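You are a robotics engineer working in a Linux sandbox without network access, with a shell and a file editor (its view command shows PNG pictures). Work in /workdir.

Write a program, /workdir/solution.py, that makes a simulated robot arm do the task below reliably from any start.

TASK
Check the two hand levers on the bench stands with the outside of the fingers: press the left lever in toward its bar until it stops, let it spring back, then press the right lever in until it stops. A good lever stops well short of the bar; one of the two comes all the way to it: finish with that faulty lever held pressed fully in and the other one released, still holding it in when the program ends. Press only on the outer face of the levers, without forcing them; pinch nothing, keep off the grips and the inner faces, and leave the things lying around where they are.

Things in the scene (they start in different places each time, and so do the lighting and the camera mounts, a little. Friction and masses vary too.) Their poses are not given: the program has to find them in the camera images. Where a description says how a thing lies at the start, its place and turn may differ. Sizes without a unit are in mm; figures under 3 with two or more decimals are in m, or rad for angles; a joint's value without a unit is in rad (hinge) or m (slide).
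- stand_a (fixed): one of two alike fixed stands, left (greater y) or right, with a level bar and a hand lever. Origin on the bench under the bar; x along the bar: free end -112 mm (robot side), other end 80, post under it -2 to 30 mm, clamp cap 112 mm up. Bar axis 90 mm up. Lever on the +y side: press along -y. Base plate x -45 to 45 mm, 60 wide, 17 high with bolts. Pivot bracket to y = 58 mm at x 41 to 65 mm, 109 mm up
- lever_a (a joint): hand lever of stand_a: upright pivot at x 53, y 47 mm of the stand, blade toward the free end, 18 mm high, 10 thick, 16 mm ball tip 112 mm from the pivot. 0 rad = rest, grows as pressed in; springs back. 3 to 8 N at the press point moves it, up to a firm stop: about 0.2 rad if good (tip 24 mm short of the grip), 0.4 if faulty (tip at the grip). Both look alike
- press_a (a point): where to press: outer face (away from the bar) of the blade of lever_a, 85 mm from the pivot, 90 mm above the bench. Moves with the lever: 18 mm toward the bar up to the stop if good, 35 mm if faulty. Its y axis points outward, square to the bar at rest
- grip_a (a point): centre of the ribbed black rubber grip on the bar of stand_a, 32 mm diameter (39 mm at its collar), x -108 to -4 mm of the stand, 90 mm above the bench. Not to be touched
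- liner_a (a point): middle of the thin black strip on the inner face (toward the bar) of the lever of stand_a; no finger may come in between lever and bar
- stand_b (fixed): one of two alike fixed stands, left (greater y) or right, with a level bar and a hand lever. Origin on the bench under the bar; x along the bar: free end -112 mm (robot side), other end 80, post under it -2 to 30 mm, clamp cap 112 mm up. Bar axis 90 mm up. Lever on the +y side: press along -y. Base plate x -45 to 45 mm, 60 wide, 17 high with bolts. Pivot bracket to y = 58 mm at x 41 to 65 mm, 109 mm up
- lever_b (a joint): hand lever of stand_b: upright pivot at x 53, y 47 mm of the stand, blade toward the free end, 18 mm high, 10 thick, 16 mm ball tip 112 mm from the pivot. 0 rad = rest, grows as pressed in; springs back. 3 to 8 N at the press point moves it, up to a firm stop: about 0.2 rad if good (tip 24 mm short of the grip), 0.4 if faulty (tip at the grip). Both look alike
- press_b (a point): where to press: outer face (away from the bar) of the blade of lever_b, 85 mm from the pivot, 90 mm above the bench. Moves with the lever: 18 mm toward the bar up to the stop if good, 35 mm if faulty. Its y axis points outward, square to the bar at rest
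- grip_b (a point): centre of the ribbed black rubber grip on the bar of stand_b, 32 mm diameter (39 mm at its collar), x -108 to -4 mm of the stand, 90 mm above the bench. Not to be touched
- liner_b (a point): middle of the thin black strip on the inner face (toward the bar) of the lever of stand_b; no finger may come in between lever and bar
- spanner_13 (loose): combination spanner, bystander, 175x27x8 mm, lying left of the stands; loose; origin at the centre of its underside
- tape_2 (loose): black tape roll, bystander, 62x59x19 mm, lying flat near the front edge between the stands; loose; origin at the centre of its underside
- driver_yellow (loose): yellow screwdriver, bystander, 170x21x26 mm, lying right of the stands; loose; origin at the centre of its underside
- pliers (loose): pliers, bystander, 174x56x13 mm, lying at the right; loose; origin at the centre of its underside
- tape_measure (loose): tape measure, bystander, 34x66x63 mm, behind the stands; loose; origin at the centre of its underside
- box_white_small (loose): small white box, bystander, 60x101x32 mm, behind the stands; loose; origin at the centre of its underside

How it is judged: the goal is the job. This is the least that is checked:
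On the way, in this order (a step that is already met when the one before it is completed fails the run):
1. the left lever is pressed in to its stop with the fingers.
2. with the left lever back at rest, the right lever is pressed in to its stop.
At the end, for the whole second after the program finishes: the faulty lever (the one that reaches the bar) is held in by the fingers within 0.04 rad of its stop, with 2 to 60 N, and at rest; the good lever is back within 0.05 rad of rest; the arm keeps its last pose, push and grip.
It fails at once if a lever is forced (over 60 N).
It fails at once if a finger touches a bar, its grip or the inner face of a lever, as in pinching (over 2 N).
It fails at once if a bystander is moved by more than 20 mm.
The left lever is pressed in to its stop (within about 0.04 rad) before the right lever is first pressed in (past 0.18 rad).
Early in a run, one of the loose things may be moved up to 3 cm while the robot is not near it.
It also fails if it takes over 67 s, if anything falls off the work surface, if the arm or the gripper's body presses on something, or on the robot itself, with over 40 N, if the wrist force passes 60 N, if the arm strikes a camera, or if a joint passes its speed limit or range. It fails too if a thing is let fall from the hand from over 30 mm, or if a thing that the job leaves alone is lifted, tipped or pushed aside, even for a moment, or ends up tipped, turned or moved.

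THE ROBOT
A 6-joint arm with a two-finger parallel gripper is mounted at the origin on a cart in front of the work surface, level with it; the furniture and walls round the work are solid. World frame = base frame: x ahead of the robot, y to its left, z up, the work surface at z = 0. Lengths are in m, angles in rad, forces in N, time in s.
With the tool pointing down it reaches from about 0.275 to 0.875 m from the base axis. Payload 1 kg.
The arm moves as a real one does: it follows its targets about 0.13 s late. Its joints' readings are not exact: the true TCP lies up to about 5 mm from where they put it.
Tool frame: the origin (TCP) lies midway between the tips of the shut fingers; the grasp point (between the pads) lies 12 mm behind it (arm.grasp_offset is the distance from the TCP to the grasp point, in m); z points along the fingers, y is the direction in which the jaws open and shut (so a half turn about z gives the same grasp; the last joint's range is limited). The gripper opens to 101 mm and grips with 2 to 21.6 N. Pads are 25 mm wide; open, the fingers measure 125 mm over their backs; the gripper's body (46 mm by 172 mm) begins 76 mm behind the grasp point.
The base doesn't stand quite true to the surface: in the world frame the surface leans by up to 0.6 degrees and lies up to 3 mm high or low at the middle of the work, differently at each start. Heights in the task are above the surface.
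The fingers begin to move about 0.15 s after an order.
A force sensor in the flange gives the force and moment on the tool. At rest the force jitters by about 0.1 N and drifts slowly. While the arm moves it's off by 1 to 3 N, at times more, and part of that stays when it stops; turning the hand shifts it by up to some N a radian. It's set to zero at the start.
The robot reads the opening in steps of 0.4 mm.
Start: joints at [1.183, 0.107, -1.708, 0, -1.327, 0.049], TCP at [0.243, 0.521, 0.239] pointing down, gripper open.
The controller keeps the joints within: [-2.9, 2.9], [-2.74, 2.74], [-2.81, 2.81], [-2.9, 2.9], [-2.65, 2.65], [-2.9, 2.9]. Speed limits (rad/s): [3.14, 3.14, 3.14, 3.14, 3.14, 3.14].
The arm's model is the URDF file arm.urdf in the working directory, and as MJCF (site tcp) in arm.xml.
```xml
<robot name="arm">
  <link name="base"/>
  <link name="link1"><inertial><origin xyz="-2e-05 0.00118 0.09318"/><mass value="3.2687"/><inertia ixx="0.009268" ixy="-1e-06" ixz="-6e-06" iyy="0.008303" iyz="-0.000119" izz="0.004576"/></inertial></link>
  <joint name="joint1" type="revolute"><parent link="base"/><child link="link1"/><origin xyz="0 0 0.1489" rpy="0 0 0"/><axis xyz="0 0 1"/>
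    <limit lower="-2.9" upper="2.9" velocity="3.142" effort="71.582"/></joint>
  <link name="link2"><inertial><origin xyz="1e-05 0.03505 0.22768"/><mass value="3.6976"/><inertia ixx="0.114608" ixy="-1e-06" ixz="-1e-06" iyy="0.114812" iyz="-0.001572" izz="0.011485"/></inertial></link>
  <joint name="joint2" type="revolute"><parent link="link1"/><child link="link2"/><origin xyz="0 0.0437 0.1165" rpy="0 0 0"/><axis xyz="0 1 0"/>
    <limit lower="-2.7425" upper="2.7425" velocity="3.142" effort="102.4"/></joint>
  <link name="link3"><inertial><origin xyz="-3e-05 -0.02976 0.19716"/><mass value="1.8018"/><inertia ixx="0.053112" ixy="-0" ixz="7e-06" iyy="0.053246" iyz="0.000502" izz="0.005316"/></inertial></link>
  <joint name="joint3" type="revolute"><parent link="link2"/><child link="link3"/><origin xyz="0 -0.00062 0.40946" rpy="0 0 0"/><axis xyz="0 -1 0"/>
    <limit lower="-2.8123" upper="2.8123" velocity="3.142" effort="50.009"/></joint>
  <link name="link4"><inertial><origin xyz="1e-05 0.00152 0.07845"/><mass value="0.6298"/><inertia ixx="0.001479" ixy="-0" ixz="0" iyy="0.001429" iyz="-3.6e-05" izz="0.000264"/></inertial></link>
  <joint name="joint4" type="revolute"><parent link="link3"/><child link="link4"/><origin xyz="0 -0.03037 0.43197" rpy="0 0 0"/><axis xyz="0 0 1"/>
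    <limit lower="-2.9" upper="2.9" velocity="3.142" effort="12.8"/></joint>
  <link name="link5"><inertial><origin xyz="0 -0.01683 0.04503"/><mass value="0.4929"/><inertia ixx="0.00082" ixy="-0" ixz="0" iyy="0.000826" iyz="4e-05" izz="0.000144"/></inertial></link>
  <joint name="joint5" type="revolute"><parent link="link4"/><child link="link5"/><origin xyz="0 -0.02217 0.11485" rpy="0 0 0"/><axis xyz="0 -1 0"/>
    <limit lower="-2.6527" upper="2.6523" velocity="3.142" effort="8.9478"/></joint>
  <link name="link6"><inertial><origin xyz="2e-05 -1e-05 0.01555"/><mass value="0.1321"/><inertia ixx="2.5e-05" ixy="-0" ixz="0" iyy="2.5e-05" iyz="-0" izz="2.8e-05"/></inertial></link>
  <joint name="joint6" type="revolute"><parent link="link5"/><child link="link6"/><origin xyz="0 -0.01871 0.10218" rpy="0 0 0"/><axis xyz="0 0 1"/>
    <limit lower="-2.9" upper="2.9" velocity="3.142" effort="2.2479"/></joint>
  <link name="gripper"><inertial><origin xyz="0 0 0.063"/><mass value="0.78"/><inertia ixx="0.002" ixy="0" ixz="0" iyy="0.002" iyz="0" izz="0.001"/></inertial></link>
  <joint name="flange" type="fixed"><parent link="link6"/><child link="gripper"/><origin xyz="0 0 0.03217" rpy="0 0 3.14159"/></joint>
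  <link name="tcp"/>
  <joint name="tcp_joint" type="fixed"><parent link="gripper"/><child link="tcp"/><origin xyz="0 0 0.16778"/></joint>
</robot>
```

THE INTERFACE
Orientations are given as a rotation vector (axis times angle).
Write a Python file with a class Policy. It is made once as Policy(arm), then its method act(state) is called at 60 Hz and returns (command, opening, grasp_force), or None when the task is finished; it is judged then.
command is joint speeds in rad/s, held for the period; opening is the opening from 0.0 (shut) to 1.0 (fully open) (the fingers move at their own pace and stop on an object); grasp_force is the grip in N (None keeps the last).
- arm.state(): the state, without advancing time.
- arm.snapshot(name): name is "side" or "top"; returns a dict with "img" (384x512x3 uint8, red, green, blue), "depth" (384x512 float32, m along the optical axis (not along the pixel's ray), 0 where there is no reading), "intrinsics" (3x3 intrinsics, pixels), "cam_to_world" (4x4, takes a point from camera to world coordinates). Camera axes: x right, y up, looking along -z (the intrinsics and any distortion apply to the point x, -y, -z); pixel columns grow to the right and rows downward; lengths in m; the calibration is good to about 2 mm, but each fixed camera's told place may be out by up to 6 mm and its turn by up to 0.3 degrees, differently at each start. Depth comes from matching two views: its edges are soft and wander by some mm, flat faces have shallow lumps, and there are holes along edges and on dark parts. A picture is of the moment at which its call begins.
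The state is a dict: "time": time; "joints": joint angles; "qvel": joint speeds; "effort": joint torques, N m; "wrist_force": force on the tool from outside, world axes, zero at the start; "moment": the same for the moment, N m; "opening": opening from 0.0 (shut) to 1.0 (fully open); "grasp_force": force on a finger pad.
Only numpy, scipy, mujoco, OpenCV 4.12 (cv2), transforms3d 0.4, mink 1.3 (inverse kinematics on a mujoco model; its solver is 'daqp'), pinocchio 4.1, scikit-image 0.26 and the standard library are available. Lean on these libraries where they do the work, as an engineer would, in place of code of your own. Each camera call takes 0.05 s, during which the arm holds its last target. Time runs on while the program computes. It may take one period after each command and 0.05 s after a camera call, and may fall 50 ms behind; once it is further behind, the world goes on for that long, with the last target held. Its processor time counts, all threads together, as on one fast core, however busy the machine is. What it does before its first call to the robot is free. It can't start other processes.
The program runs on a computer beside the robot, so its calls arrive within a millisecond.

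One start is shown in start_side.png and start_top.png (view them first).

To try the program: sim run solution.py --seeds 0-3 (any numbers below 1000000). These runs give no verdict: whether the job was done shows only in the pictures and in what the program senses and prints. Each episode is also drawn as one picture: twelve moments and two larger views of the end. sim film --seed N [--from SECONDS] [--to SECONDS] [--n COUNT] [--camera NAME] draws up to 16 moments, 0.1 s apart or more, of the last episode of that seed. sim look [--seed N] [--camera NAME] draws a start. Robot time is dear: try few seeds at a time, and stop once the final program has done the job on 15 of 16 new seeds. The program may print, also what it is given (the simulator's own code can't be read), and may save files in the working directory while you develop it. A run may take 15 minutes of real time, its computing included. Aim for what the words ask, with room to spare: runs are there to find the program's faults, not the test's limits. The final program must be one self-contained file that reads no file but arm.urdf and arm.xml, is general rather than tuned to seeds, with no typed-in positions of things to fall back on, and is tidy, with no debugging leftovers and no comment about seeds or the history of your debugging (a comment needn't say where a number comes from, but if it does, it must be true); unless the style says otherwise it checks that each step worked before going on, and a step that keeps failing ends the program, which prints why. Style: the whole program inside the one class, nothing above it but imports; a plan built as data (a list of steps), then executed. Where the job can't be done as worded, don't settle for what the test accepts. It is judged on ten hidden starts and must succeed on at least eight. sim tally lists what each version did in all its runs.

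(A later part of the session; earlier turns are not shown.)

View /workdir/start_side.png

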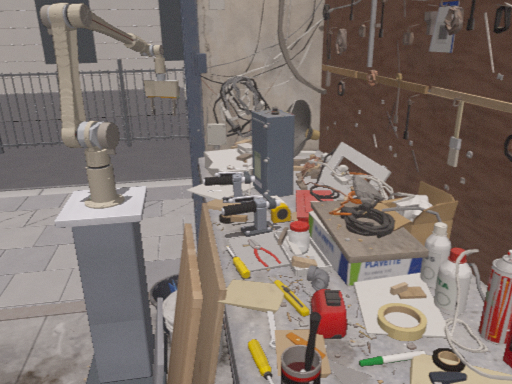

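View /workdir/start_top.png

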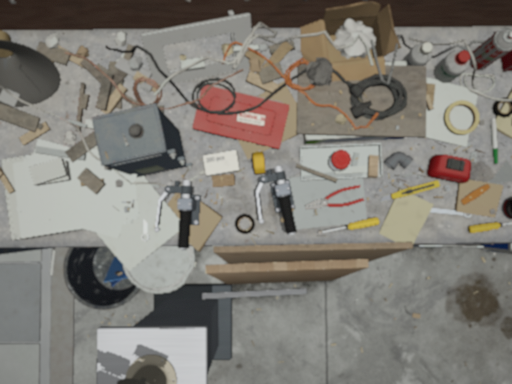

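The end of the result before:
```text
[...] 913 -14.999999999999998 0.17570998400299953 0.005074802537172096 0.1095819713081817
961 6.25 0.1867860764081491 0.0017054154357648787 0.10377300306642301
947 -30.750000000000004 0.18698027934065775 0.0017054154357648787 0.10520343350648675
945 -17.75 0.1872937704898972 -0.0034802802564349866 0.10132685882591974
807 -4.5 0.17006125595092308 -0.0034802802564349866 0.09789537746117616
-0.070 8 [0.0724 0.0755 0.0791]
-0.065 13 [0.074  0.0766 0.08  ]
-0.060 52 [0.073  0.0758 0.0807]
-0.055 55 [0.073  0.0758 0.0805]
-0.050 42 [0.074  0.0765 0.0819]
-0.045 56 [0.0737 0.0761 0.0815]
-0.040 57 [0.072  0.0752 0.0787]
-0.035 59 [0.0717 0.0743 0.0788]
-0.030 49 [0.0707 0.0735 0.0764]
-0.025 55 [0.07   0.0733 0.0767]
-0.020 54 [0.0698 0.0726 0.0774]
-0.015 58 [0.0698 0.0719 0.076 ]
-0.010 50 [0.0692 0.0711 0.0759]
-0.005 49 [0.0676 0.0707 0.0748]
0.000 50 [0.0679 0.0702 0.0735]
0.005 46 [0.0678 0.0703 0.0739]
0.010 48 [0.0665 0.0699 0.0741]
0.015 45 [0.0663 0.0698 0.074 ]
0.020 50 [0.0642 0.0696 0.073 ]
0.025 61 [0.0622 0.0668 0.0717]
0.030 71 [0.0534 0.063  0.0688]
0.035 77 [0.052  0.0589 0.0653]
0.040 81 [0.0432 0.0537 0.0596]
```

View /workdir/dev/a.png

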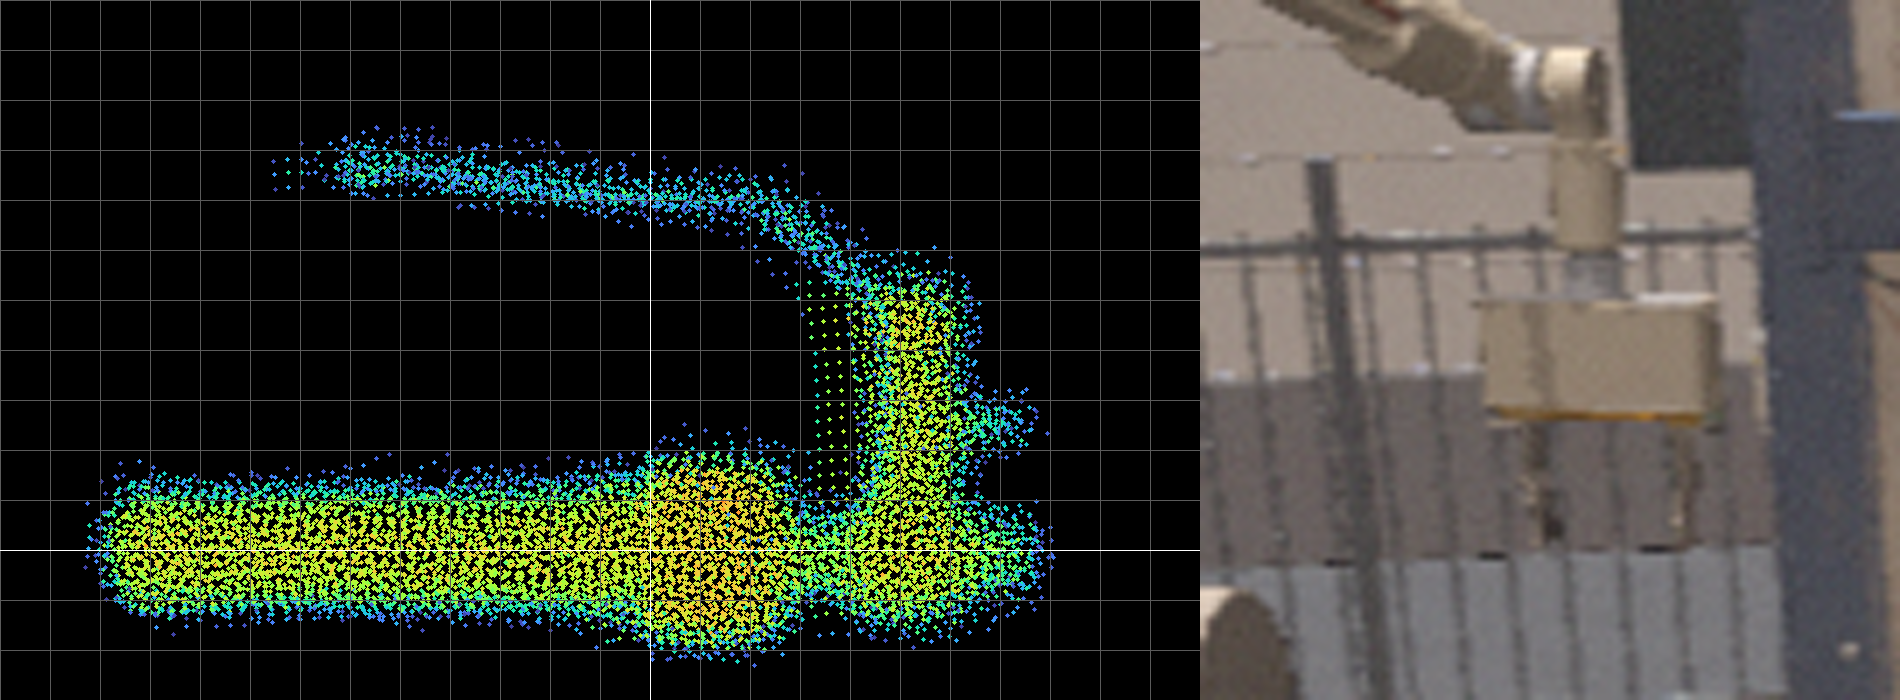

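```bash
cd /workdir; cat > solution.py <<'E'
import itertools

import cv2
import mink
import mujoco
import numpy as np
from scipy import ndimage, optimize
from scipy.spatial.distance import cdist
from scipy.spatial.transform import Rotation


class Policy:
    """Press both hand levers with the back of the shut fingers, then hold the faulty one in.

    The top camera finds the stands. The wrist force sensor finds where each lever starts
    to move and where it stops; the one with the longer stroke is the faulty one.
    """

    class StepFailed(Exception):
        """A step did not have the effect it should."""

    DT = 1 / 60
    TRIES = 3
    TIME_LIMIT = 65.0

    # Outline of a stand from above, in its own frame: (from, to, width).
    PIVOT = np.array([0.053, 0.047])
    BLADE = np.array([[0.020, 0.068], [-0.056, 0.075]])
    OUTLINE = [((-0.098, 0.0), (0.066, 0.0), 0.028),
               ((0.012, 0.0), (0.016, 0.0), 0.040),
               ((0.053, 0.0), PIVOT, 0.022),
               (PIVOT, BLADE[0], 0.011),
               (BLADE[0], BLADE[1], 0.011)]
    PRESS_POINT = np.array([-0.026, 0.0775, 0.090])
    OUTLINE_HEIGHT = 0.100
    HEIGHT_BAND = (0.072, 0.130)

    # Plan view in which the stands are searched for.
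    MAP_CORNER = np.array([0.20, -0.90])
    MAP_SHAPE = (380, 800)
    CELL = 0.002
    MIN_MATCH = 0.55

    # Hand, and where it stands before a press.
    FINGER_THICKNESS = 0.012
    FINGER_OVERLAP = 0.014      # how far the tips reach below the middle of the blade
    STANDOFFS = (0.020, 0.016, 0.012, 0.009)
    TILTS = np.radians([0, 10, 20, 30])
    FINGER_ROOM = 0.015
    BODY_ROOM = 0.035
    HOVER_RISE = 0.085
    GUARDED_RISE = 0.040

    # Pressing.
    PRESS_FORCE = 17.0
    FORCE_TOLERANCE = 2.5
    FORCE_GAIN = 0.0008         # m/s per N of force still missing
    PRESS_SPEED = 0.012
    TOUCH_FORCE = 1.8
    BUMP_FORCE = 7.0
    STROKE_RANGE = (0.010, 0.046)
    STROKE_CONTRAST = 0.007
    REST_TOLERANCE = 0.05

    def __init__(self, arm):
        self.arm = arm
        model = mujoco.MjModel.from_xml_path("arm.xml")
        self.target = mink.Configuration(model)
        self.actual = mink.Configuration(model)
        self.tcp_task = mink.FrameTask("tcp", "site", position_cost=1.0, orientation_cost=0.3)
        self.limits = [mink.ConfigurationLimit(model, min_distance_from_limits=0.05),
                       mink.VelocityLimit(model, {f"joint{i}": 2.0 for i in range(1, 7)})]
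        self.hand_points, self.hand_room = self.hand_model()

        self.plan = [(self.survey,),
                     (self.shut_fingers,),
                     (self.move_over, "left"),
                     (self.lower, "left"),
                     (self.press, "left"),
                     (self.release, "left"),
                     (self.move_over, "right"),
                     (self.check_at_rest, "left"),
                     (self.lower, "right"),
                     (self.press, "right"),
                     (self.choose_ending,)]
        self.endings = {"right": [(self.hold, "right")],
                        "left": [(self.release, "right"),
                                 (self.move_over, "left"),
                                 (self.check_at_rest, "right"),
                                 (self.lower, "left"),
                                 (self.press, "left"),
                                 (self.hold, "left")]}

        self.levers = {}
        self.obstacles = None
        self.bench_height = 0.0
        self.force_zero = np.zeros(3)
        self.opening = 1.0
        self.state = arm.state()
        self.target.update(self.state["joints"])
        self.commands = self.execute()

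    # ---------------------------------------------------------------- execution

    def act(self, state):
        self.state = state
        if state["time"] > self.TIME_LIMIT:
            print("Stopped: out of time.")
            return None
        speeds = next(self.commands, None)
        return None if speeds is None else (speeds, self.opening, 20.0)

    def execute(self):
        """Run the plan. Each step yields joint speeds and raises if it did not work."""
        while self.plan:
            step, *args = self.plan.pop(0)
            name = " ".join([step.__name__, *args])
            for _ in range(self.TRIES):
                try:
                    yield from step(*args)
                    break
                except self.StepFailed as failure:
                    print(f"{name}: {failure}")
            else:
                print(f"Stopped: '{name}' failed {self.TRIES} times.")
                return
        print("Done.")

    # -------------------------------------------------------------------- steps

    def survey(self):
        """Find both stands and choose a hand pose for each lever."""
        yield from self.wait(0.1)
        points, heights = self.look()
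        level = points[np.abs(points[:, 2]) < 0.02, 2]
        self.bench_height = np.percentile(level, 30)
        points[:, 2] -= self.bench_height
        in_front = (points[:, 0] > 0.25) & (np.hypot(points[:, 0], points[:, 1]) < 1.0)
        self.obstacles = points[in_front & (points[:, 2] > 0.05)]

        mask = self.stand_mask(heights)
        stands = sorted(self.find_stands(mask), key=lambda stand: -stand[1])
        for side, stand in zip(("left", "right"), stands):
            self.levers[side] = {"stand": stand, "rest": self.lever_angle(mask, stand),
                                 **self.choose_hand_pose(stand)}
            lever = self.levers[side]
            print(f"{side} stand at ({stand[0]:.3f}, {stand[1]:.3f}), turned "
                  f"{np.degrees(stand[2]):.0f} deg; hand tilt {np.degrees(lever['tilt']):.0f} deg, "
                  f"standoff {lever['standoff'] * 1000:.0f} mm")

    def shut_fingers(self):
        self.opening = 0.0
        for _ in range(int(3.0 / self.DT)):
            yield np.zeros(6)
            if self.state["opening"] < 0.02:
                return
        raise self.StepFailed("the fingers did not shut")

    def move_over(self, side):
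        """Cross to above the lever at the lowest height that is clear all the way."""
        lever = self.levers[side]
        here, turn = self.tcp(self.target)
        hover = lever["ready"] + [0, 0, self.HOVER_RISE]
        for height in max(here[2], hover[2]) + np.arange(0.0, 0.30, 0.04):
            start, end = np.r_[here[:2], height], np.r_[hover[:2], height]
            path = (self.blend(start, turn, end, lever["turn"], share)
                    for share in np.linspace(0, 1, 20))
            if min(self.room(*pose, self.obstacles) for pose in path) >= 0.95 * lever["room"]:
                break
        else:
            raise self.StepFailed("no clear path")
        yield from self.move(start, turn)
        yield from self.move(end, lever["turn"])
        yield from self.move(hover, lever["turn"])
        yield from self.check_arrival(hover)

    def lower(self, side):
        """Bring the fingers down beside the lever; if they land on it, try further out."""
        lever = self.levers[side]
        above = lever["ready"] + [0, 0, self.GUARDED_RISE]
        yield from self.move(above, lever["turn"])
        yield from self.tare()
        for speeds in self.move(lever["ready"], lever["turn"], speed=0.03):
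            if np.linalg.norm(self.force()) > self.BUMP_FORCE:
                yield from self.move(above, lever["turn"])
                lever["ready"] = lever["ready"] - 0.006 * lever["inward"]
                raise self.StepFailed("the fingers met something on the way down")
            yield speeds
        yield from self.check_arrival(lever["ready"])

    def press(self, side):
        """Push the lever to its stop and measure its stroke."""
        lever = self.levers[side]
        yield from self.tare()
        try:
            depths, forces = yield from self.push(lever)
            free = np.flatnonzero(ndimage.uniform_filter1d(forces, 9) < self.TOUCH_FORCE)
            touch = depths[free[-1] if free.size else 0]
            stroke = depths[-1] - touch
            if not self.STROKE_RANGE[0] < stroke < self.STROKE_RANGE[1]:
                raise self.StepFailed(f"a stroke of {stroke * 1000:.0f} mm is not a lever's")
            if "stop" in lever and abs(depths[-1] - lever["stop"]) > 0.003:
                raise self.StepFailed("the lever did not stop where it did before")
        except self.StepFailed:
            yield from self.move(lever["ready"], lever["turn"], speed=0.04)
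            raise
        lever.update(stroke=stroke, stop=depths[-1])
        print(f"{side} lever: touched after {touch * 1000:.1f} mm, stopped {stroke * 1000:.1f} mm "
              f"further in at {forces[-1]:.0f} N (t = {self.state['time']:.1f} s)")

    def release(self, side):
        """Let the lever follow the fingers back out, then lift them clear."""
        lever = self.levers[side]
        hover = lever["ready"] + [0, 0, self.HOVER_RISE]
        yield from self.move(lever["ready"], lever["turn"], speed=0.04)
        yield from self.check_arrival(lever["ready"])
        yield from self.move(hover, lever["turn"])
        yield from self.check_arrival(hover)

    def check_at_rest(self, side):
        """See with the camera that the lever has sprung back."""
        lever = self.levers[side]
        yield from self.wait(0.1)
        _, heights = self.look()
        angle = self.lever_angle(self.stand_mask(heights), lever["stand"]) - lever["rest"]
        if abs(angle) > self.REST_TOLERANCE:
            raise self.StepFailed(f"the lever is still {angle:.2f} rad in")
        print(f"{side} lever is back at rest ({angle:+.3f} rad)")

    def choose_ending(self):
        yield from self.wait(0.1)
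        excess = self.levers["left"]["stroke"] - self.levers["right"]["stroke"]
        if abs(excess) < self.STROKE_CONTRAST:
            raise self.StepFailed("the two strokes are too alike to tell which lever is faulty")
        faulty = "left" if excess > 0 else "right"
        print(f"The {faulty} lever is the faulty one.")
        self.plan += self.endings[faulty]

    def hold(self, side):
        """Check that the lever stays on its stop with the arm standing still."""
        lever = self.levers[side]
        force = (yield from self.wait(1.0)) @ -lever["inward"]
        if force < 0.7 * self.PRESS_FORCE or abs(self.depth(lever) - lever["stop"]) > 0.0015:
            yield from self.push(lever)
            raise self.StepFailed(f"the hold slackened to {force:.0f} N")
        print(f"Holding the {side} lever in with {force:.0f} N")

    # ------------------------------------------------------------ motion, force

    @staticmethod
    def tcp(configuration):
        pose = configuration.get_transform_frame_to_world("tcp", "site")
        return pose.translation().copy(), Rotation.from_matrix(pose.rotation().as_matrix())

    @staticmethod
    def blend(start, start_turn, end, end_turn, share):
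        swing = (end_turn * start_turn.inv()).as_rotvec()
        return start + share * (end - start), Rotation.from_rotvec(share * swing) * start_turn

    def position(self):
        self.actual.update(self.state["joints"])
        return self.tcp(self.actual)[0]

    def depth(self, lever):
        return (self.position() - lever["ready"]) @ lever["inward"]

    def force(self):
        return self.state["wrist_force"] - self.force_zero

    def track(self, position, turn):
        """Joint speeds that take the arm's target to a TCP pose within one period."""
        self.tcp_task.set_target(mink.SE3.from_rotation_and_translation(
            mink.SO3.from_matrix(turn.as_matrix()), position))
        speeds = mink.solve_ik(self.target, [self.tcp_task], self.DT, "daqp",
                               damping=1e-6, limits=self.limits)
        self.target.integrate_inplace(speeds, self.DT)
        return speeds

    def move(self, end, end_turn, speed=0.25):
        """Straight minimum-jerk move at a given mean speed."""
        start, start_turn = self.tcp(self.target)
        distance = np.linalg.norm(end - start)
        swing = (end_turn * start_turn.inv()).magnitude()
        duration = max(distance / speed, swing / 0.7, 2.4 * np.sqrt(distance))
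        for t in np.linspace(0, 1, int(duration / self.DT) + 2)[1:]:
            share = t ** 3 * (10 - 15 * t + 6 * t ** 2)
            yield self.track(*self.blend(start, start_turn, end, end_turn, share))

    def wait(self, duration):
        """Stand still; returns the mean force over the second half of the wait."""
        forces = []
        for _ in range(round(duration / self.DT)):
            yield np.zeros(6)
            forces.append(self.force())
        return np.mean(forces[len(forces) // 2:], axis=0)

    def tare(self):
        self.force_zero = self.force_zero + (yield from self.wait(0.3))

    def check_arrival(self, goal):
        yield from self.wait(0.25)
        miss = np.linalg.norm(self.position() - goal)
        if miss > 0.006:
            raise self.StepFailed(f"the hand is {miss * 1000:.0f} mm from its goal")

    def push(self, lever):
        """Advance under force control until the hand stands still at the press force.

        Returns the depths and forces met on the way.
        """
        advance = (self.tcp(self.target)[0] - lever["ready"]) @ lever["inward"]
        reach = lever["standoff"] + self.STROKE_RANGE[1] + 0.015
        window = round(0.4 / self.DT)
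        depths, forces = [], []
        for tick in range(int(15.0 / self.DT)):
            depths.append(self.depth(lever))
            forces.append(self.force() @ -lever["inward"])
            if np.linalg.norm(self.force()) > 2 * self.PRESS_FORCE:
                raise self.StepFailed("the force rose too far")
            if depths[-1] > reach:
                raise self.StepFailed("no stop within reach")
            if (tick > window and np.ptp(depths[-window:]) < 0.0004
                    and abs(np.mean(forces[-window:]) - self.PRESS_FORCE) < self.FORCE_TOLERANCE):
                return np.array(depths), np.array(forces)
            speed = self.FORCE_GAIN * (self.PRESS_FORCE - np.mean(forces[-3:]))
            limit = self.PRESS_SPEED * min(1.0, (tick + 1) / window)
            advance += np.clip(speed, -limit, limit) * self.DT
            yield self.track(lever["ready"] + advance * lever["inward"], lever["turn"])
        raise self.StepFailed("the force did not settle")

    # ---------------------------------------------------------------- clearance

    def hand_model(self):
        """Points on the shut fingers, body and wrist (tool frame), and the room each needs."""
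        fingers = list(itertools.product((-0.0125, 0, 0.0125), (-0.012, 0.012), (0, -0.04)))
        body = list(itertools.product((-0.023, 0.023), np.linspace(-0.086, 0.086, 7),
                                      (-0.088, -0.13, -0.17)))
        wrist = [(0.045 * np.cos(a), 0.045 * np.sin(a), z)
                 for a in np.arange(8) * np.pi / 4 for z in (-0.22, -0.30)]
        room = [self.FINGER_ROOM] * len(fingers) + [self.BODY_ROOM] * len(body + wrist)
        return np.array(fingers + body + wrist), np.array(room)

    def room(self, position, turn, obstacles):
        """Clearance as a share (at most 1) of that wanted; all below a seen point is solid."""
        hand = position + turn.apply(self.hand_points)
        near = obstacles[(np.linalg.norm(obstacles[:, :2] - position[:2], axis=1) < 0.22)
                         & (obstacles[:, 2] > hand[:, 2].min() - self.FINGER_ROOM / 2)]
        if not len(near):
            return 1.0
        over = np.maximum(hand[:, 2:] - near[:, 2], 0)
        gaps = np.hypot(cdist(hand[:, :2], near[:, :2]), over).min(axis=1)
        return min(1.0, (gaps / self.hand_room).min())

    def choose_hand_pose(self, stand):
        """Standoff and backward tilt of the hand that leave it most room during a press."""
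        origin, heading = np.r_[stand[:2], 0], Rotation.from_euler("z", stand[2])
        inward = heading.apply([0, -1, 0])
        local = heading.inv().apply(self.obstacles - origin)
        own = ((np.abs(local[:, 0]) < 0.125) & (local[:, 1] > -0.035)
               & (local[:, 1] < self.PRESS_POINT[1] + 0.012) & (local[:, 2] < self.HEIGHT_BAND[1]))
        others = self.obstacles[~own]
        options = []
        for standoff, tilt in itertools.product(self.STANDOFFS, self.TILTS):
            turn = heading * Rotation.from_euler("y", np.pi - tilt)
            ready = (origin + heading.apply(self.PRESS_POINT)
                     - (self.FINGER_THICKNESS + standoff) * inward
                     + turn.apply([0, 0, self.FINGER_OVERLAP]))
            room = min(self.room(ready + depth * inward, turn, others)
                       for depth in np.linspace(0, standoff + 0.035, 3))
            options.append({"ready": ready, "turn": turn, "inward": inward, "tilt": tilt,
                            "standoff": standoff, "room": room})
        best = max(options, key=lambda o: min(o["room"], o["standoff"] / self.STANDOFFS[0]))
        if best["room"] < 0.3:
            raise self.StepFailed("no room for the hand beside a lever")
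        return best

    # ------------------------------------------------------------------- vision

    def look(self):
        """World points seen from the top, and their heights resampled as a plan view.

        The plan view is exact for things as high as the top of a stand.
        """
        shots = [self.arm.snapshot("top") for _ in range(3)]
        lens, pose = shots[0]["intrinsics"], shots[0]["cam_to_world"]
        axes, eye = pose[:3, :3] * [1, -1, -1], pose[:3, 3]
        depths = np.stack([shot["depth"] for shot in shots])
        readings = (depths > 0).sum(axis=0)
        depth = depths.sum(axis=0) / np.maximum(readings, 1)
        rows, columns = np.indices(depth.shape)
        rays = np.dstack([columns, rows, np.ones_like(rows)]) @ (axes @ np.linalg.inv(lens)).T
        points = eye + rays * depth[..., None]

        nearest = ndimage.distance_transform_edt(readings == 0, return_distances=False,
                                                 return_indices=True)
        heights = points[..., 2][tuple(nearest)].astype(np.float32)
        corner = np.r_[self.MAP_CORNER, self.OUTLINE_HEIGHT] - eye
        to_pixel = lens @ axes.T @ np.column_stack([[0, self.CELL, 0], [self.CELL, 0, 0], corner])
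        plan_view = cv2.warpPerspective(heights, to_pixel, self.MAP_SHAPE[::-1],
                                        flags=cv2.INTER_LINEAR | cv2.WARP_INVERSE_MAP)
        return points[readings > 1], plan_view

    def stand_mask(self, heights):
        low, high = np.add(self.HEIGHT_BAND, self.bench_height)
        return ndimage.gaussian_filter(((heights > low) & (heights < high)).astype(np.float32), 1.0)

    @staticmethod
    def rotated(points, angle):
        cos, sin = np.cos(angle), np.sin(angle)
        return np.asarray(points) @ np.array([[cos, sin], [-sin, cos]])

    def sample(self, mask, stand, points):
        """Mask values at points given in a stand's frame."""
        cells = (stand[:2] + self.rotated(points, stand[2]) - self.MAP_CORNER) / self.CELL
        return ndimage.map_coordinates(mask, cells.T, order=1)

    def template(self):
        """Points in a stand's frame, weighted to sum to 1 on its outline and -1 just around it."""
        points = np.mgrid[-0.13:0.10:self.CELL, -0.04:0.10:self.CELL].reshape(2, -1).T
        gap = np.min([cdist(points, np.linspace(start, end, 80)).min(axis=1) - width / 2
                      for start, end, width in self.OUTLINE], axis=0)
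        inside, around = gap < 0, (gap > 0.002) & (gap < 0.012)
        weights = inside / inside.sum() - around / around.sum()
        return points[inside | around], weights[inside | around]

    def find_stands(self, mask):
        """Poses (x, y, turn) of the two best matches of the outline."""
        points, weights = self.template()
        coarse, step, half = mask[::2, ::2], 2 * self.CELL, 36
        angles = np.radians(np.arange(-80, 81, 5))
        scores = []
        for angle in angles:
            kernel = np.zeros((2 * half + 1, 2 * half + 1), np.float32)
            cells = np.rint(self.rotated(points, angle) / step).astype(int) + half
            np.add.at(kernel, tuple(cells.T), weights)
            scores.append(cv2.filter2D(coarse, -1, kernel, borderType=cv2.BORDER_CONSTANT))
        scores = np.array(scores)

        stands = []
        for _ in range(2):
            turn, row, column = np.unravel_index(scores.argmax(), scores.shape)
            guess = np.r_[self.MAP_CORNER + step * np.array([row, column]), angles[turn]]
            simplex = guess + np.vstack([np.zeros(3), np.diag([step, step, 0.04])])
            fit = optimize.minimize(lambda stand: -weights @ self.sample(mask, stand, points), guess,
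                                    method="Nelder-Mead", options={"initial_simplex": simplex})
            if -fit.fun < self.MIN_MATCH:
                raise self.StepFailed(f"found {len(stands)} of the 2 stands")
            stands.append(fit.x)
            scores[:, max(row - 20, 0):row + 21, max(column - 20, 0):column + 21] = 0
        return stands

    def lever_angle(self, mask, stand):
        """Angle about the pivot at which the blade best matches a thin ridge in the mask."""
        blade = np.linspace(*self.BLADE, 30)[8:] - self.PIVOT
        angles = np.arange(-0.15, 0.45, 0.005)

        def cover(offset):
            return np.array([self.sample(mask, stand, self.PIVOT + self.rotated(blade + [0, offset], a))
                             .mean() for a in angles])

        ridge = cover(0) - (cover(0.012) + cover(-0.012)) / 2
        if ridge.max() < 0.3:
            raise self.StepFailed("the lever cannot be seen")
        peak = np.maximum(ridge - 0.7 * ridge.max(), 0)
        return np.average(angles, weights=peak)
E
cat > dev/offline.py <<'E'
import sys,glob,pickle,time,numpy as np,cv2
sys.path.insert(0,'.')
from solution import Policy
np.set_printoptions(precision=3,suppress=True)
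class Arm:
    def __init__(s,d): s.d=d;s.i=0
    def state(s): return s.d['state']
    def snapshot(s,n): s.i+=1;return s.d[n][s.i%3]
ims=[]
for f in sorted(glob.glob('dev/cap_*.pkl')):
    d=pickle.load(open(f,'rb'));p=Policy(Arm(d));t=time.process_time()
    list(p.survey());print('cpu',time.process_time()-t)
    m=p.stand_mask(p.look()[1]);pts,w=p.template();im=np.dstack([m*160]*3).astype(np.uint8)
    for side,l in p.levers.items():
        print('  match %.2f rest %.3f room %.2f'%(w@p.sample(m,l['stand'],pts),l['rest'],l['room']),l['ready'])
        c=np.rint((l['stand'][:2]+p.rotated(pts[w>0],l['stand'][2])-p.MAP_CORNER)/p.CELL).astype(int);im[c[:,0],c[:,1],2]=255
        c=np.rint(((l['ready']+l['turn'].apply(p.hand_points))[:,:2]-p.MAP_CORNER)/p.CELL).astype(int);im[c[:,0],c[:,1]]=(0,255,0)
    ims.append(cv2.resize(im[70:270,170:500][::-1,::-1],None,fx=2.5,fy=2.5))
    for side in('left','right','left'):
        t=time.process_time();V=[];Z=[]
        try:
            for v in p.move_over(side): V.append(v);p.state=dict(p.state,joints=p.target.q);Z.append(p.tcp(p.target)[0][2])
        except Exception as e: print('ERR',e)
        print('  ',side,'T %.1f'%(len(V)/60),'vmax %.2f'%np.abs(V).max(),'zmax %.3f'%max(Z),p.target.q,'cpu %.2f'%(time.process_time()-t))
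cv2.imwrite('dev/a.png',np.vstack([np.hstack(ims[i:i+2]) for i in (0,2,4)]))
E
python3 dev/offline.py
```

View /workdir/dev/a.png

```text
left stand at (0.520, -0.126), turned -0 deg; hand tilt 0 deg, standoff 20 mm
right stand at (0.513, -0.358), turned 12 deg; hand tilt 0 deg, standoff 20 mm
cpu 0.6151064449999999
  match 0.85 rest -0.019 room 1.00 [ 0.494 -0.016  0.076]
  match 0.83 rest -0.015 room 1.00 [ 0.465 -0.256  0.076]
ERR the hand is 20 mm from its goal
   left T 3.8 vmax 2.00 zmax 0.238 [ 0.133 -0.042 -2.029 -0.125 -1.15  -2.85 ] cpu 0.07
ERR the hand is 65 mm from its goal
   right T 2.4 vmax 0.61 zmax 0.161 [-0.119 -0.047 -2.189 -0.535 -0.923 -2.85 ] cpu 0.08
ERR the hand is 20 mm from its goal
   left T 2.1 vmax 0.74 zmax 0.159 [ 0.133 -0.042 -2.029 -0.125 -1.15  -2.85 ] cpu 0.08
left stand at (0.566, -0.214), turned -7 deg; hand tilt 20 deg, standoff 20 mm
right stand at (0.498, -0.379), turned 30 deg; hand tilt 0 deg, standoff 20 mm
cpu 0.6073298249999999
  match 0.85 rest 0.005 room 1.00 [ 0.558 -0.103  0.077]
  match 0.81 rest -0.019 room 1.00 [ 0.421 -0.296  0.076]
ERR the hand is 15 mm from its goal
   left T 3.7 vmax 2.00 zmax 0.233 [-0.032 -0.096 -2.126 -0.207 -0.759 -2.85 ] cpu 0.09
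ERR the hand is 97 mm from its goal
   right T 3.0 vmax 0.96 zmax 0.201 [-0.225 -0.106 -2.443 -0.963 -0.602 -2.85 ] cpu 0.13
ERR the hand is 15 mm from its goal
   left T 2.3 vmax 1.26 zmax 0.158 [-0.032 -0.096 -2.126 -0.207 -0.759 -2.85 ] cpu 0.08
left stand at (0.604, -0.220), turned 9 deg; hand tilt 10 deg, standoff 20 mm
right stand at (0.496, -0.429), turned 20 deg; hand tilt 0 deg, standoff 20 mm
cpu 0.5390445060000002
  match 0.84 rest -0.016 room 1.00 [ 0.563 -0.116  0.076]
  match 0.82 rest -0.002 room 1.00 [ 0.434 -0.335  0.076]
ERR the hand is 40 mm from its goal
   left T 4.0 vmax 2.00 zmax 0.238 [ 0.045 -0.007 -2.07  -0.348 -0.863 -2.85 ] cpu 0.07
ERR the hand is 85 mm from its goal
   right T 3.5 vmax 0.54 zmax 0.279 [-0.275 -0.042 -2.323 -0.838 -0.684 -2.85 ] cpu 0.16
ERR the hand is 40 mm from its goal
   left T 2.5 vmax 0.82 zmax 0.154 [ 0.045 -0.007 -2.07  -0.348 -0.863 -2.85 ] cpu 0.06
left stand at (0.498, -0.131), turned -15 deg; hand tilt 0 deg, standoff 20 mm
right stand at (0.516, -0.397), turned 4 deg; hand tilt 0 deg, standoff 20 mm
cpu 0.5195538579999996
  match 0.84 rest -0.013 room 1.00 [ 0.501 -0.019  0.076]
  match 0.83 rest -0.003 room 1.00 [ 0.483 -0.29   0.076]
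   left T 3.4 vmax 2.00 zmax 0.233 [ 0.023 -0.008 -1.977 -0.004 -1.173 -2.85 ] cpu 0.05
ERR the hand is 58 mm from its goal
   right T 2.2 vmax 0.67 zmax 0.161 [-0.205  0.038 -2.073 -0.472 -0.955 -2.85 ] cpu 0.06
   left T 1.9 vmax 0.77 zmax 0.161 [ 0.023 -0.008 -1.977 -0.004 -1.173 -2.85 ] cpu 0.07
left stand at (0.547, -0.208), turned 6 deg; hand tilt 0 deg, standoff 20 mm
right stand at (0.494, -0.431), turned -32 deg; hand tilt 0 deg, standoff 20 mm
cpu 0.5722976509999995
  match 0.84 rest -0.002 room 1.00 [ 0.511 -0.102  0.076]
  match 0.81 rest -0.005 room 1.00 [ 0.529 -0.324  0.076]
ERR the hand is 38 mm from its goal
   left T 4.0 vmax 2.00 zmax 0.233 [ 0.062 -0.009 -2.036 -0.264 -1.091 -2.85 ] cpu 0.07
ERR the hand is 18 mm from its goal
   right T 2.1 vmax 0.75 zmax 0.161 [-0.423  0.255 -1.705 -0.118 -1.174 -2.85 ] cpu 0.08
ERR the hand is 38 mm from its goal
   left T 2.0 vmax 0.82 zmax 0.161 [ 0.062 -0.009 -2.036 -0.264 -1.091 -2.85 ] cpu 0.07
left stand at (0.513, -0.126), turned -18 deg; hand tilt 10 deg, standoff 20 mm
right stand at (0.488, -0.480), turned -6 deg; hand tilt 0 deg, standoff 20 mm
cpu 0.6107662490000001
  match 0.85 rest -0.001 room 1.00 [ 0.523 -0.014  0.076]
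  match 0.82 rest -0.007 room 1.00 [ 0.473 -0.369  0.076]
   left T 3.4 vmax 2.00 zmax 0.238 [ 0.063 -0.074 -2.054 -0.075 -1.    -2.735] cpu 0.06
ERR the hand is 55 mm from its goal
   right T 2.4 vmax 0.74 zmax 0.161 [-0.357  0.121 -1.976 -0.455 -0.962 -2.85 ] cpu 0.07
   left T 2.0 vmax 0.58 zmax 0.161 [ 0.063 -0.074 -2.054 -0.075 -1.    -2.735] cpu 0.07
```

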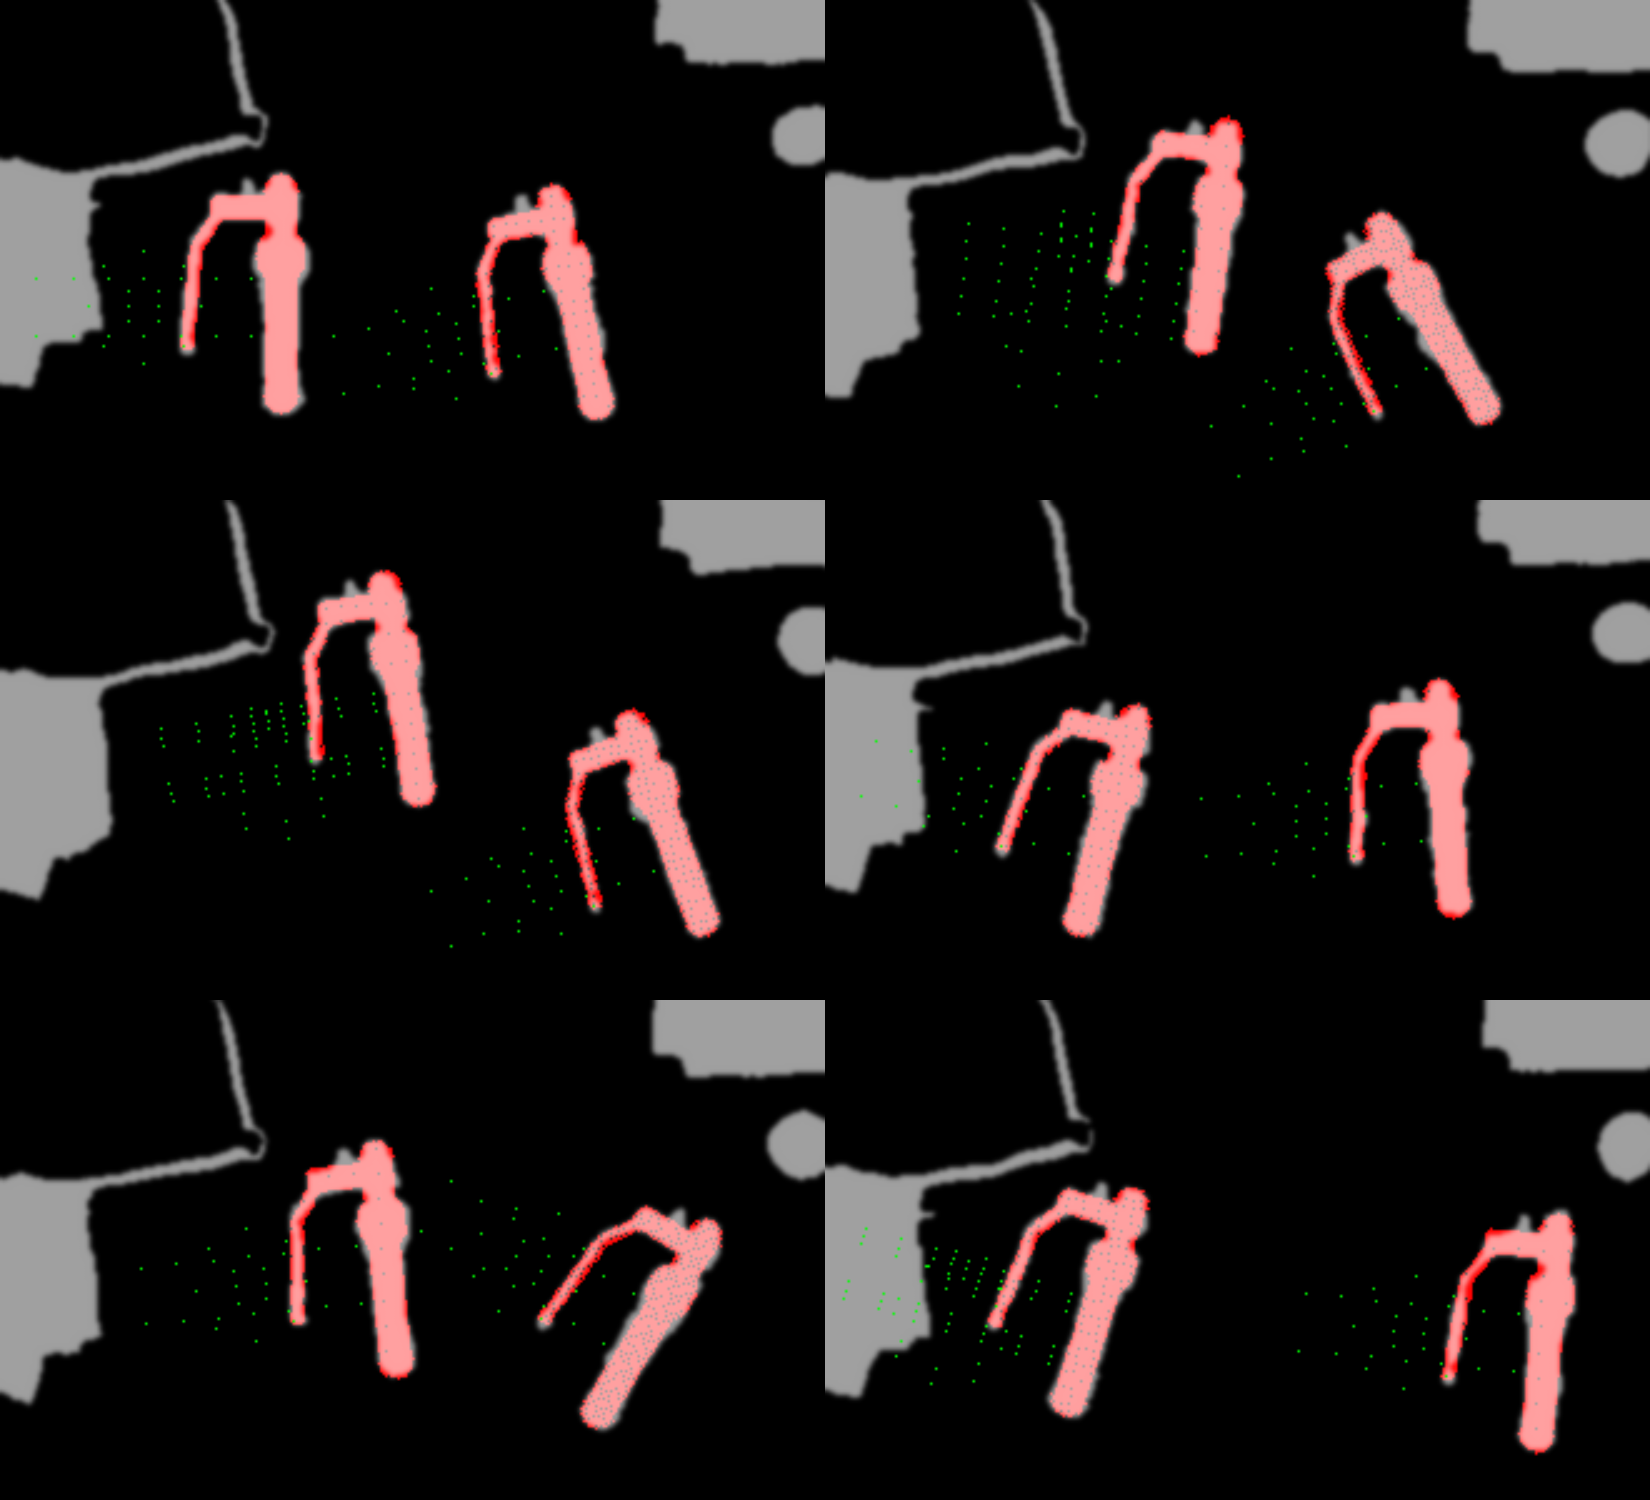

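```bash
cd /workdir; sed -i 's/Rotation.from_euler("y", np.pi - tilt)/Rotation.from_euler("xy", [np.pi, -tilt])/' solution.py; python3 dev/offline.py | grep -v match
cat > dev/mk.sh <<'E'
sed 's/^class Policy:/class Base:/' solution.py > dev/traced.py
cat >> dev/traced.py <<'F'


import pickle
class Policy(Base):
    log=[]
    def push(s,lever):
        rows=[]
        g=super().push(lever)
        try:
            while True:
                v=next(g)
                rows.append([s.state['time'],s.depth(lever),(s.tcp(s.target)[0]-lever['ready'])@lever['inward'],s.force()@-lever['inward'],s.force()[2],s.force()@np.cross(lever['inward'],[0,0,1]),s.position()[2],s.state['opening']])
                yield v
        except StopIteration as e: return e.value
        finally: s.log.append(np.array(rows))
    def act(s,st):
        r=super().act(st)
        if r is None:
            k='%.0f_%.0f'%tuple(s.levers['left']['stand'][:2]*1000); print('log',k)
            pickle.dump((s.log,{c:s.arm.snapshot(c) for c in('top','side')},s.levers),open('/workdir/dev/log_%s.pkl'%k,'wb'))
        return r
F
E
sh dev/mk.sh; sim run dev/traced.py --seeds 0-1; ls pics dev
```

```text
left stand at (0.520, -0.126), turned -0 deg; hand tilt 0 deg, standoff 20 mm
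right stand at (0.513, -0.358), turned 12 deg; hand tilt 0 deg, standoff 20 mm
cpu 0.4951293630000001
   left T 3.3 vmax 1.04 zmax 0.238 [ 0.024 -0.026 -1.994  0.    -1.173  0.024] cpu 0.05
   right T 1.5 vmax 1.10 zmax 0.161 [-0.451  0.062 -1.905 -0.    -1.175 -0.659] cpu 0.05
   left T 1.5 vmax 1.10 zmax 0.161 [ 0.024 -0.026 -1.994  0.    -1.173  0.024] cpu 0.05
left stand at (0.566, -0.214), turned -7 deg; hand tilt 20 deg, standoff 20 mm
right stand at (0.498, -0.379), turned 30 deg; hand tilt 0 deg, standoff 20 mm
cpu 0.4494455340000001
   left T 3.7 vmax 1.06 zmax 0.233 [-0.136 -0.083 -2.083  0.008 -0.793 -0.02 ] cpu 0.06
   right T 1.5 vmax 1.67 zmax 0.162 [-0.558  0.025 -1.943  0.    -1.173 -1.074] cpu 0.05
   left T 1.5 vmax 1.67 zmax 0.162 [-0.136 -0.083 -2.083  0.008 -0.793 -0.02 ] cpu 0.05
left stand at (0.604, -0.220), turned 9 deg; hand tilt 10 deg, standoff 20 mm
right stand at (0.496, -0.429), turned 20 deg; hand tilt 0 deg, standoff 20 mm
cpu 0.4360842869999999
   left T 3.8 vmax 1.07 zmax 0.238 [-0.185  0.055 -1.916  0.07  -1.008 -0.381] cpu 0.07
   right T 1.5 vmax 0.89 zmax 0.161 [-0.606  0.103 -1.861  0.    -1.178 -0.954] cpu 0.05
   left T 1.5 vmax 0.89 zmax 0.161 [-0.185  0.055 -1.916  0.07  -1.008 -0.381] cpu 0.05
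left stand at (0.498, -0.131), turned -15 deg; hand tilt 0 deg, standoff 20 mm
right stand at (0.516, -0.397), turned 4 deg; hand tilt 0 deg, standoff 20 mm
cpu 0.502901305
   left T 3.3 vmax 1.03 zmax 0.233 [ 0.019 -0.008 -1.976  0.    -1.173  0.283] cpu 0.05
   right T 1.6 vmax 1.26 zmax 0.161 [-0.491  0.139 -1.822 -0.    -1.181 -0.555] cpu 0.06
   left T 1.6 vmax 1.26 zmax 0.161 [ 0.019 -0.008 -1.976  0.    -1.173  0.283] cpu 0.06
left stand at (0.547, -0.208), turned 6 deg; hand tilt 0 deg, standoff 20 mm
right stand at (0.494, -0.431), turned -32 deg; hand tilt 0 deg, standoff 20 mm
cpu 0.4602208959999996
   left T 3.6 vmax 1.08 zmax 0.233 [-0.143  0.038 -1.93   0.    -1.174 -0.241] cpu 0.06
   right T 1.4 vmax 0.61 zmax 0.161 [-0.504  0.27  -1.669  0.    -1.202  0.046] cpu 0.05
   left T 1.4 vmax 0.61 zmax 0.161 [-0.143  0.038 -1.93   0.    -1.174 -0.241] cpu 0.05
left stand at (0.513, -0.126), turned -18 deg; hand tilt 10 deg, standoff 20 mm
right stand at (0.488, -0.480), turned -6 deg; hand tilt 0 deg, standoff 20 mm
cpu 0.4903884859999996
   left T 3.4 vmax 0.98 zmax 0.238 [ 0.063 -0.074 -2.054 -0.075 -1.     0.407] cpu 0.05
   right T 1.8 vmax 1.24 zmax 0.161 [-0.615  0.224 -1.724  0.    -1.193 -0.516] cpu 0.06
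   left T 1.8 vmax 1.24 zmax 0.161 [ 0.063 -0.074 -2.054 -0.075 -1.     0.407] cpu 0.05
seed 0: ran (30.57 s, 0.62 s of it while the program computed)
  peaks (forces smoothed over 0.04 s; joint_speed as a share of its limit): {'wrist_N': 20.18, 'joint_speed': 0.34}
  printed:
    left stand at (0.520, -0.126), turned 0 deg; hand tilt 0 deg, standoff 20 mm
    right stand at (0.513, -0.358), turned 12 deg; hand tilt 0 deg, standoff 20 mm
    left lever: touched after 26.6 mm, stopped 15.7 mm further in at 15 N (t = 13.7 s)
    left lever is back at rest (-0.005 rad)
    right lever: touched after 24.3 mm, stopped 27.4 mm further in at 15 N (t = 28.1 s)
    The right lever is the faulty one.
    Holding the right lever in with 15 N
    Done.
    log 520_-126
seed 1: ran (48.07 s, 0.62 s of it while the program computed)
  peaks (forces smoothed over 0.04 s; joint_speed as a share of its limit): {'wrist_N': 19.37, 'joint_speed': 0.52}
  printed:
    left stand at (0.565, -0.214), turned -7 deg; hand tilt 20 deg, standoff 20 mm
    right stand at (0.498, -0.379), turned 29 deg; hand tilt 0 deg, standoff 20 mm
    left lever: touched after 32.0 mm, stopped 29.5 mm further in at 15 N (t = 16.2 s)
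    left lever is back at rest (-0.003 rad)
    right lever: touched after 30.8 mm, stopped 15.8 mm further in at 15 N (t = 30.1 s)
    The left lever is the faulty one.
    move_over left: the hand is 6 mm from its goal
    right lever is back at rest (+0.002 rad)
    left lever: touched after 32.0 mm, stopped 29.5 mm further in at 15 N (t = 45.7 s)
    Holding the left lever in with 15 N
    Done.
    log 565_-214
seed 0 drawn, picture: /workdir/pics/film_8_0.png
seed 1 drawn, picture: /workdir/pics/film_8_1.png
2 run
dev:
a.png
b.png
c.png
cap.py
cap_1799213372197.pkl
cap_1799213372204.pkl
cap_1799213372467.pkl
cap_1799213374295.pkl
cap_1799213379193.pkl
cap_1799213379242.pkl
geo.py
log_520_-126.pkl
log_565_-214.pkl
mk.sh
offline.py
shape.py
traced.py
view.py

pics:
film_8_0.png
film_8_1.png
```

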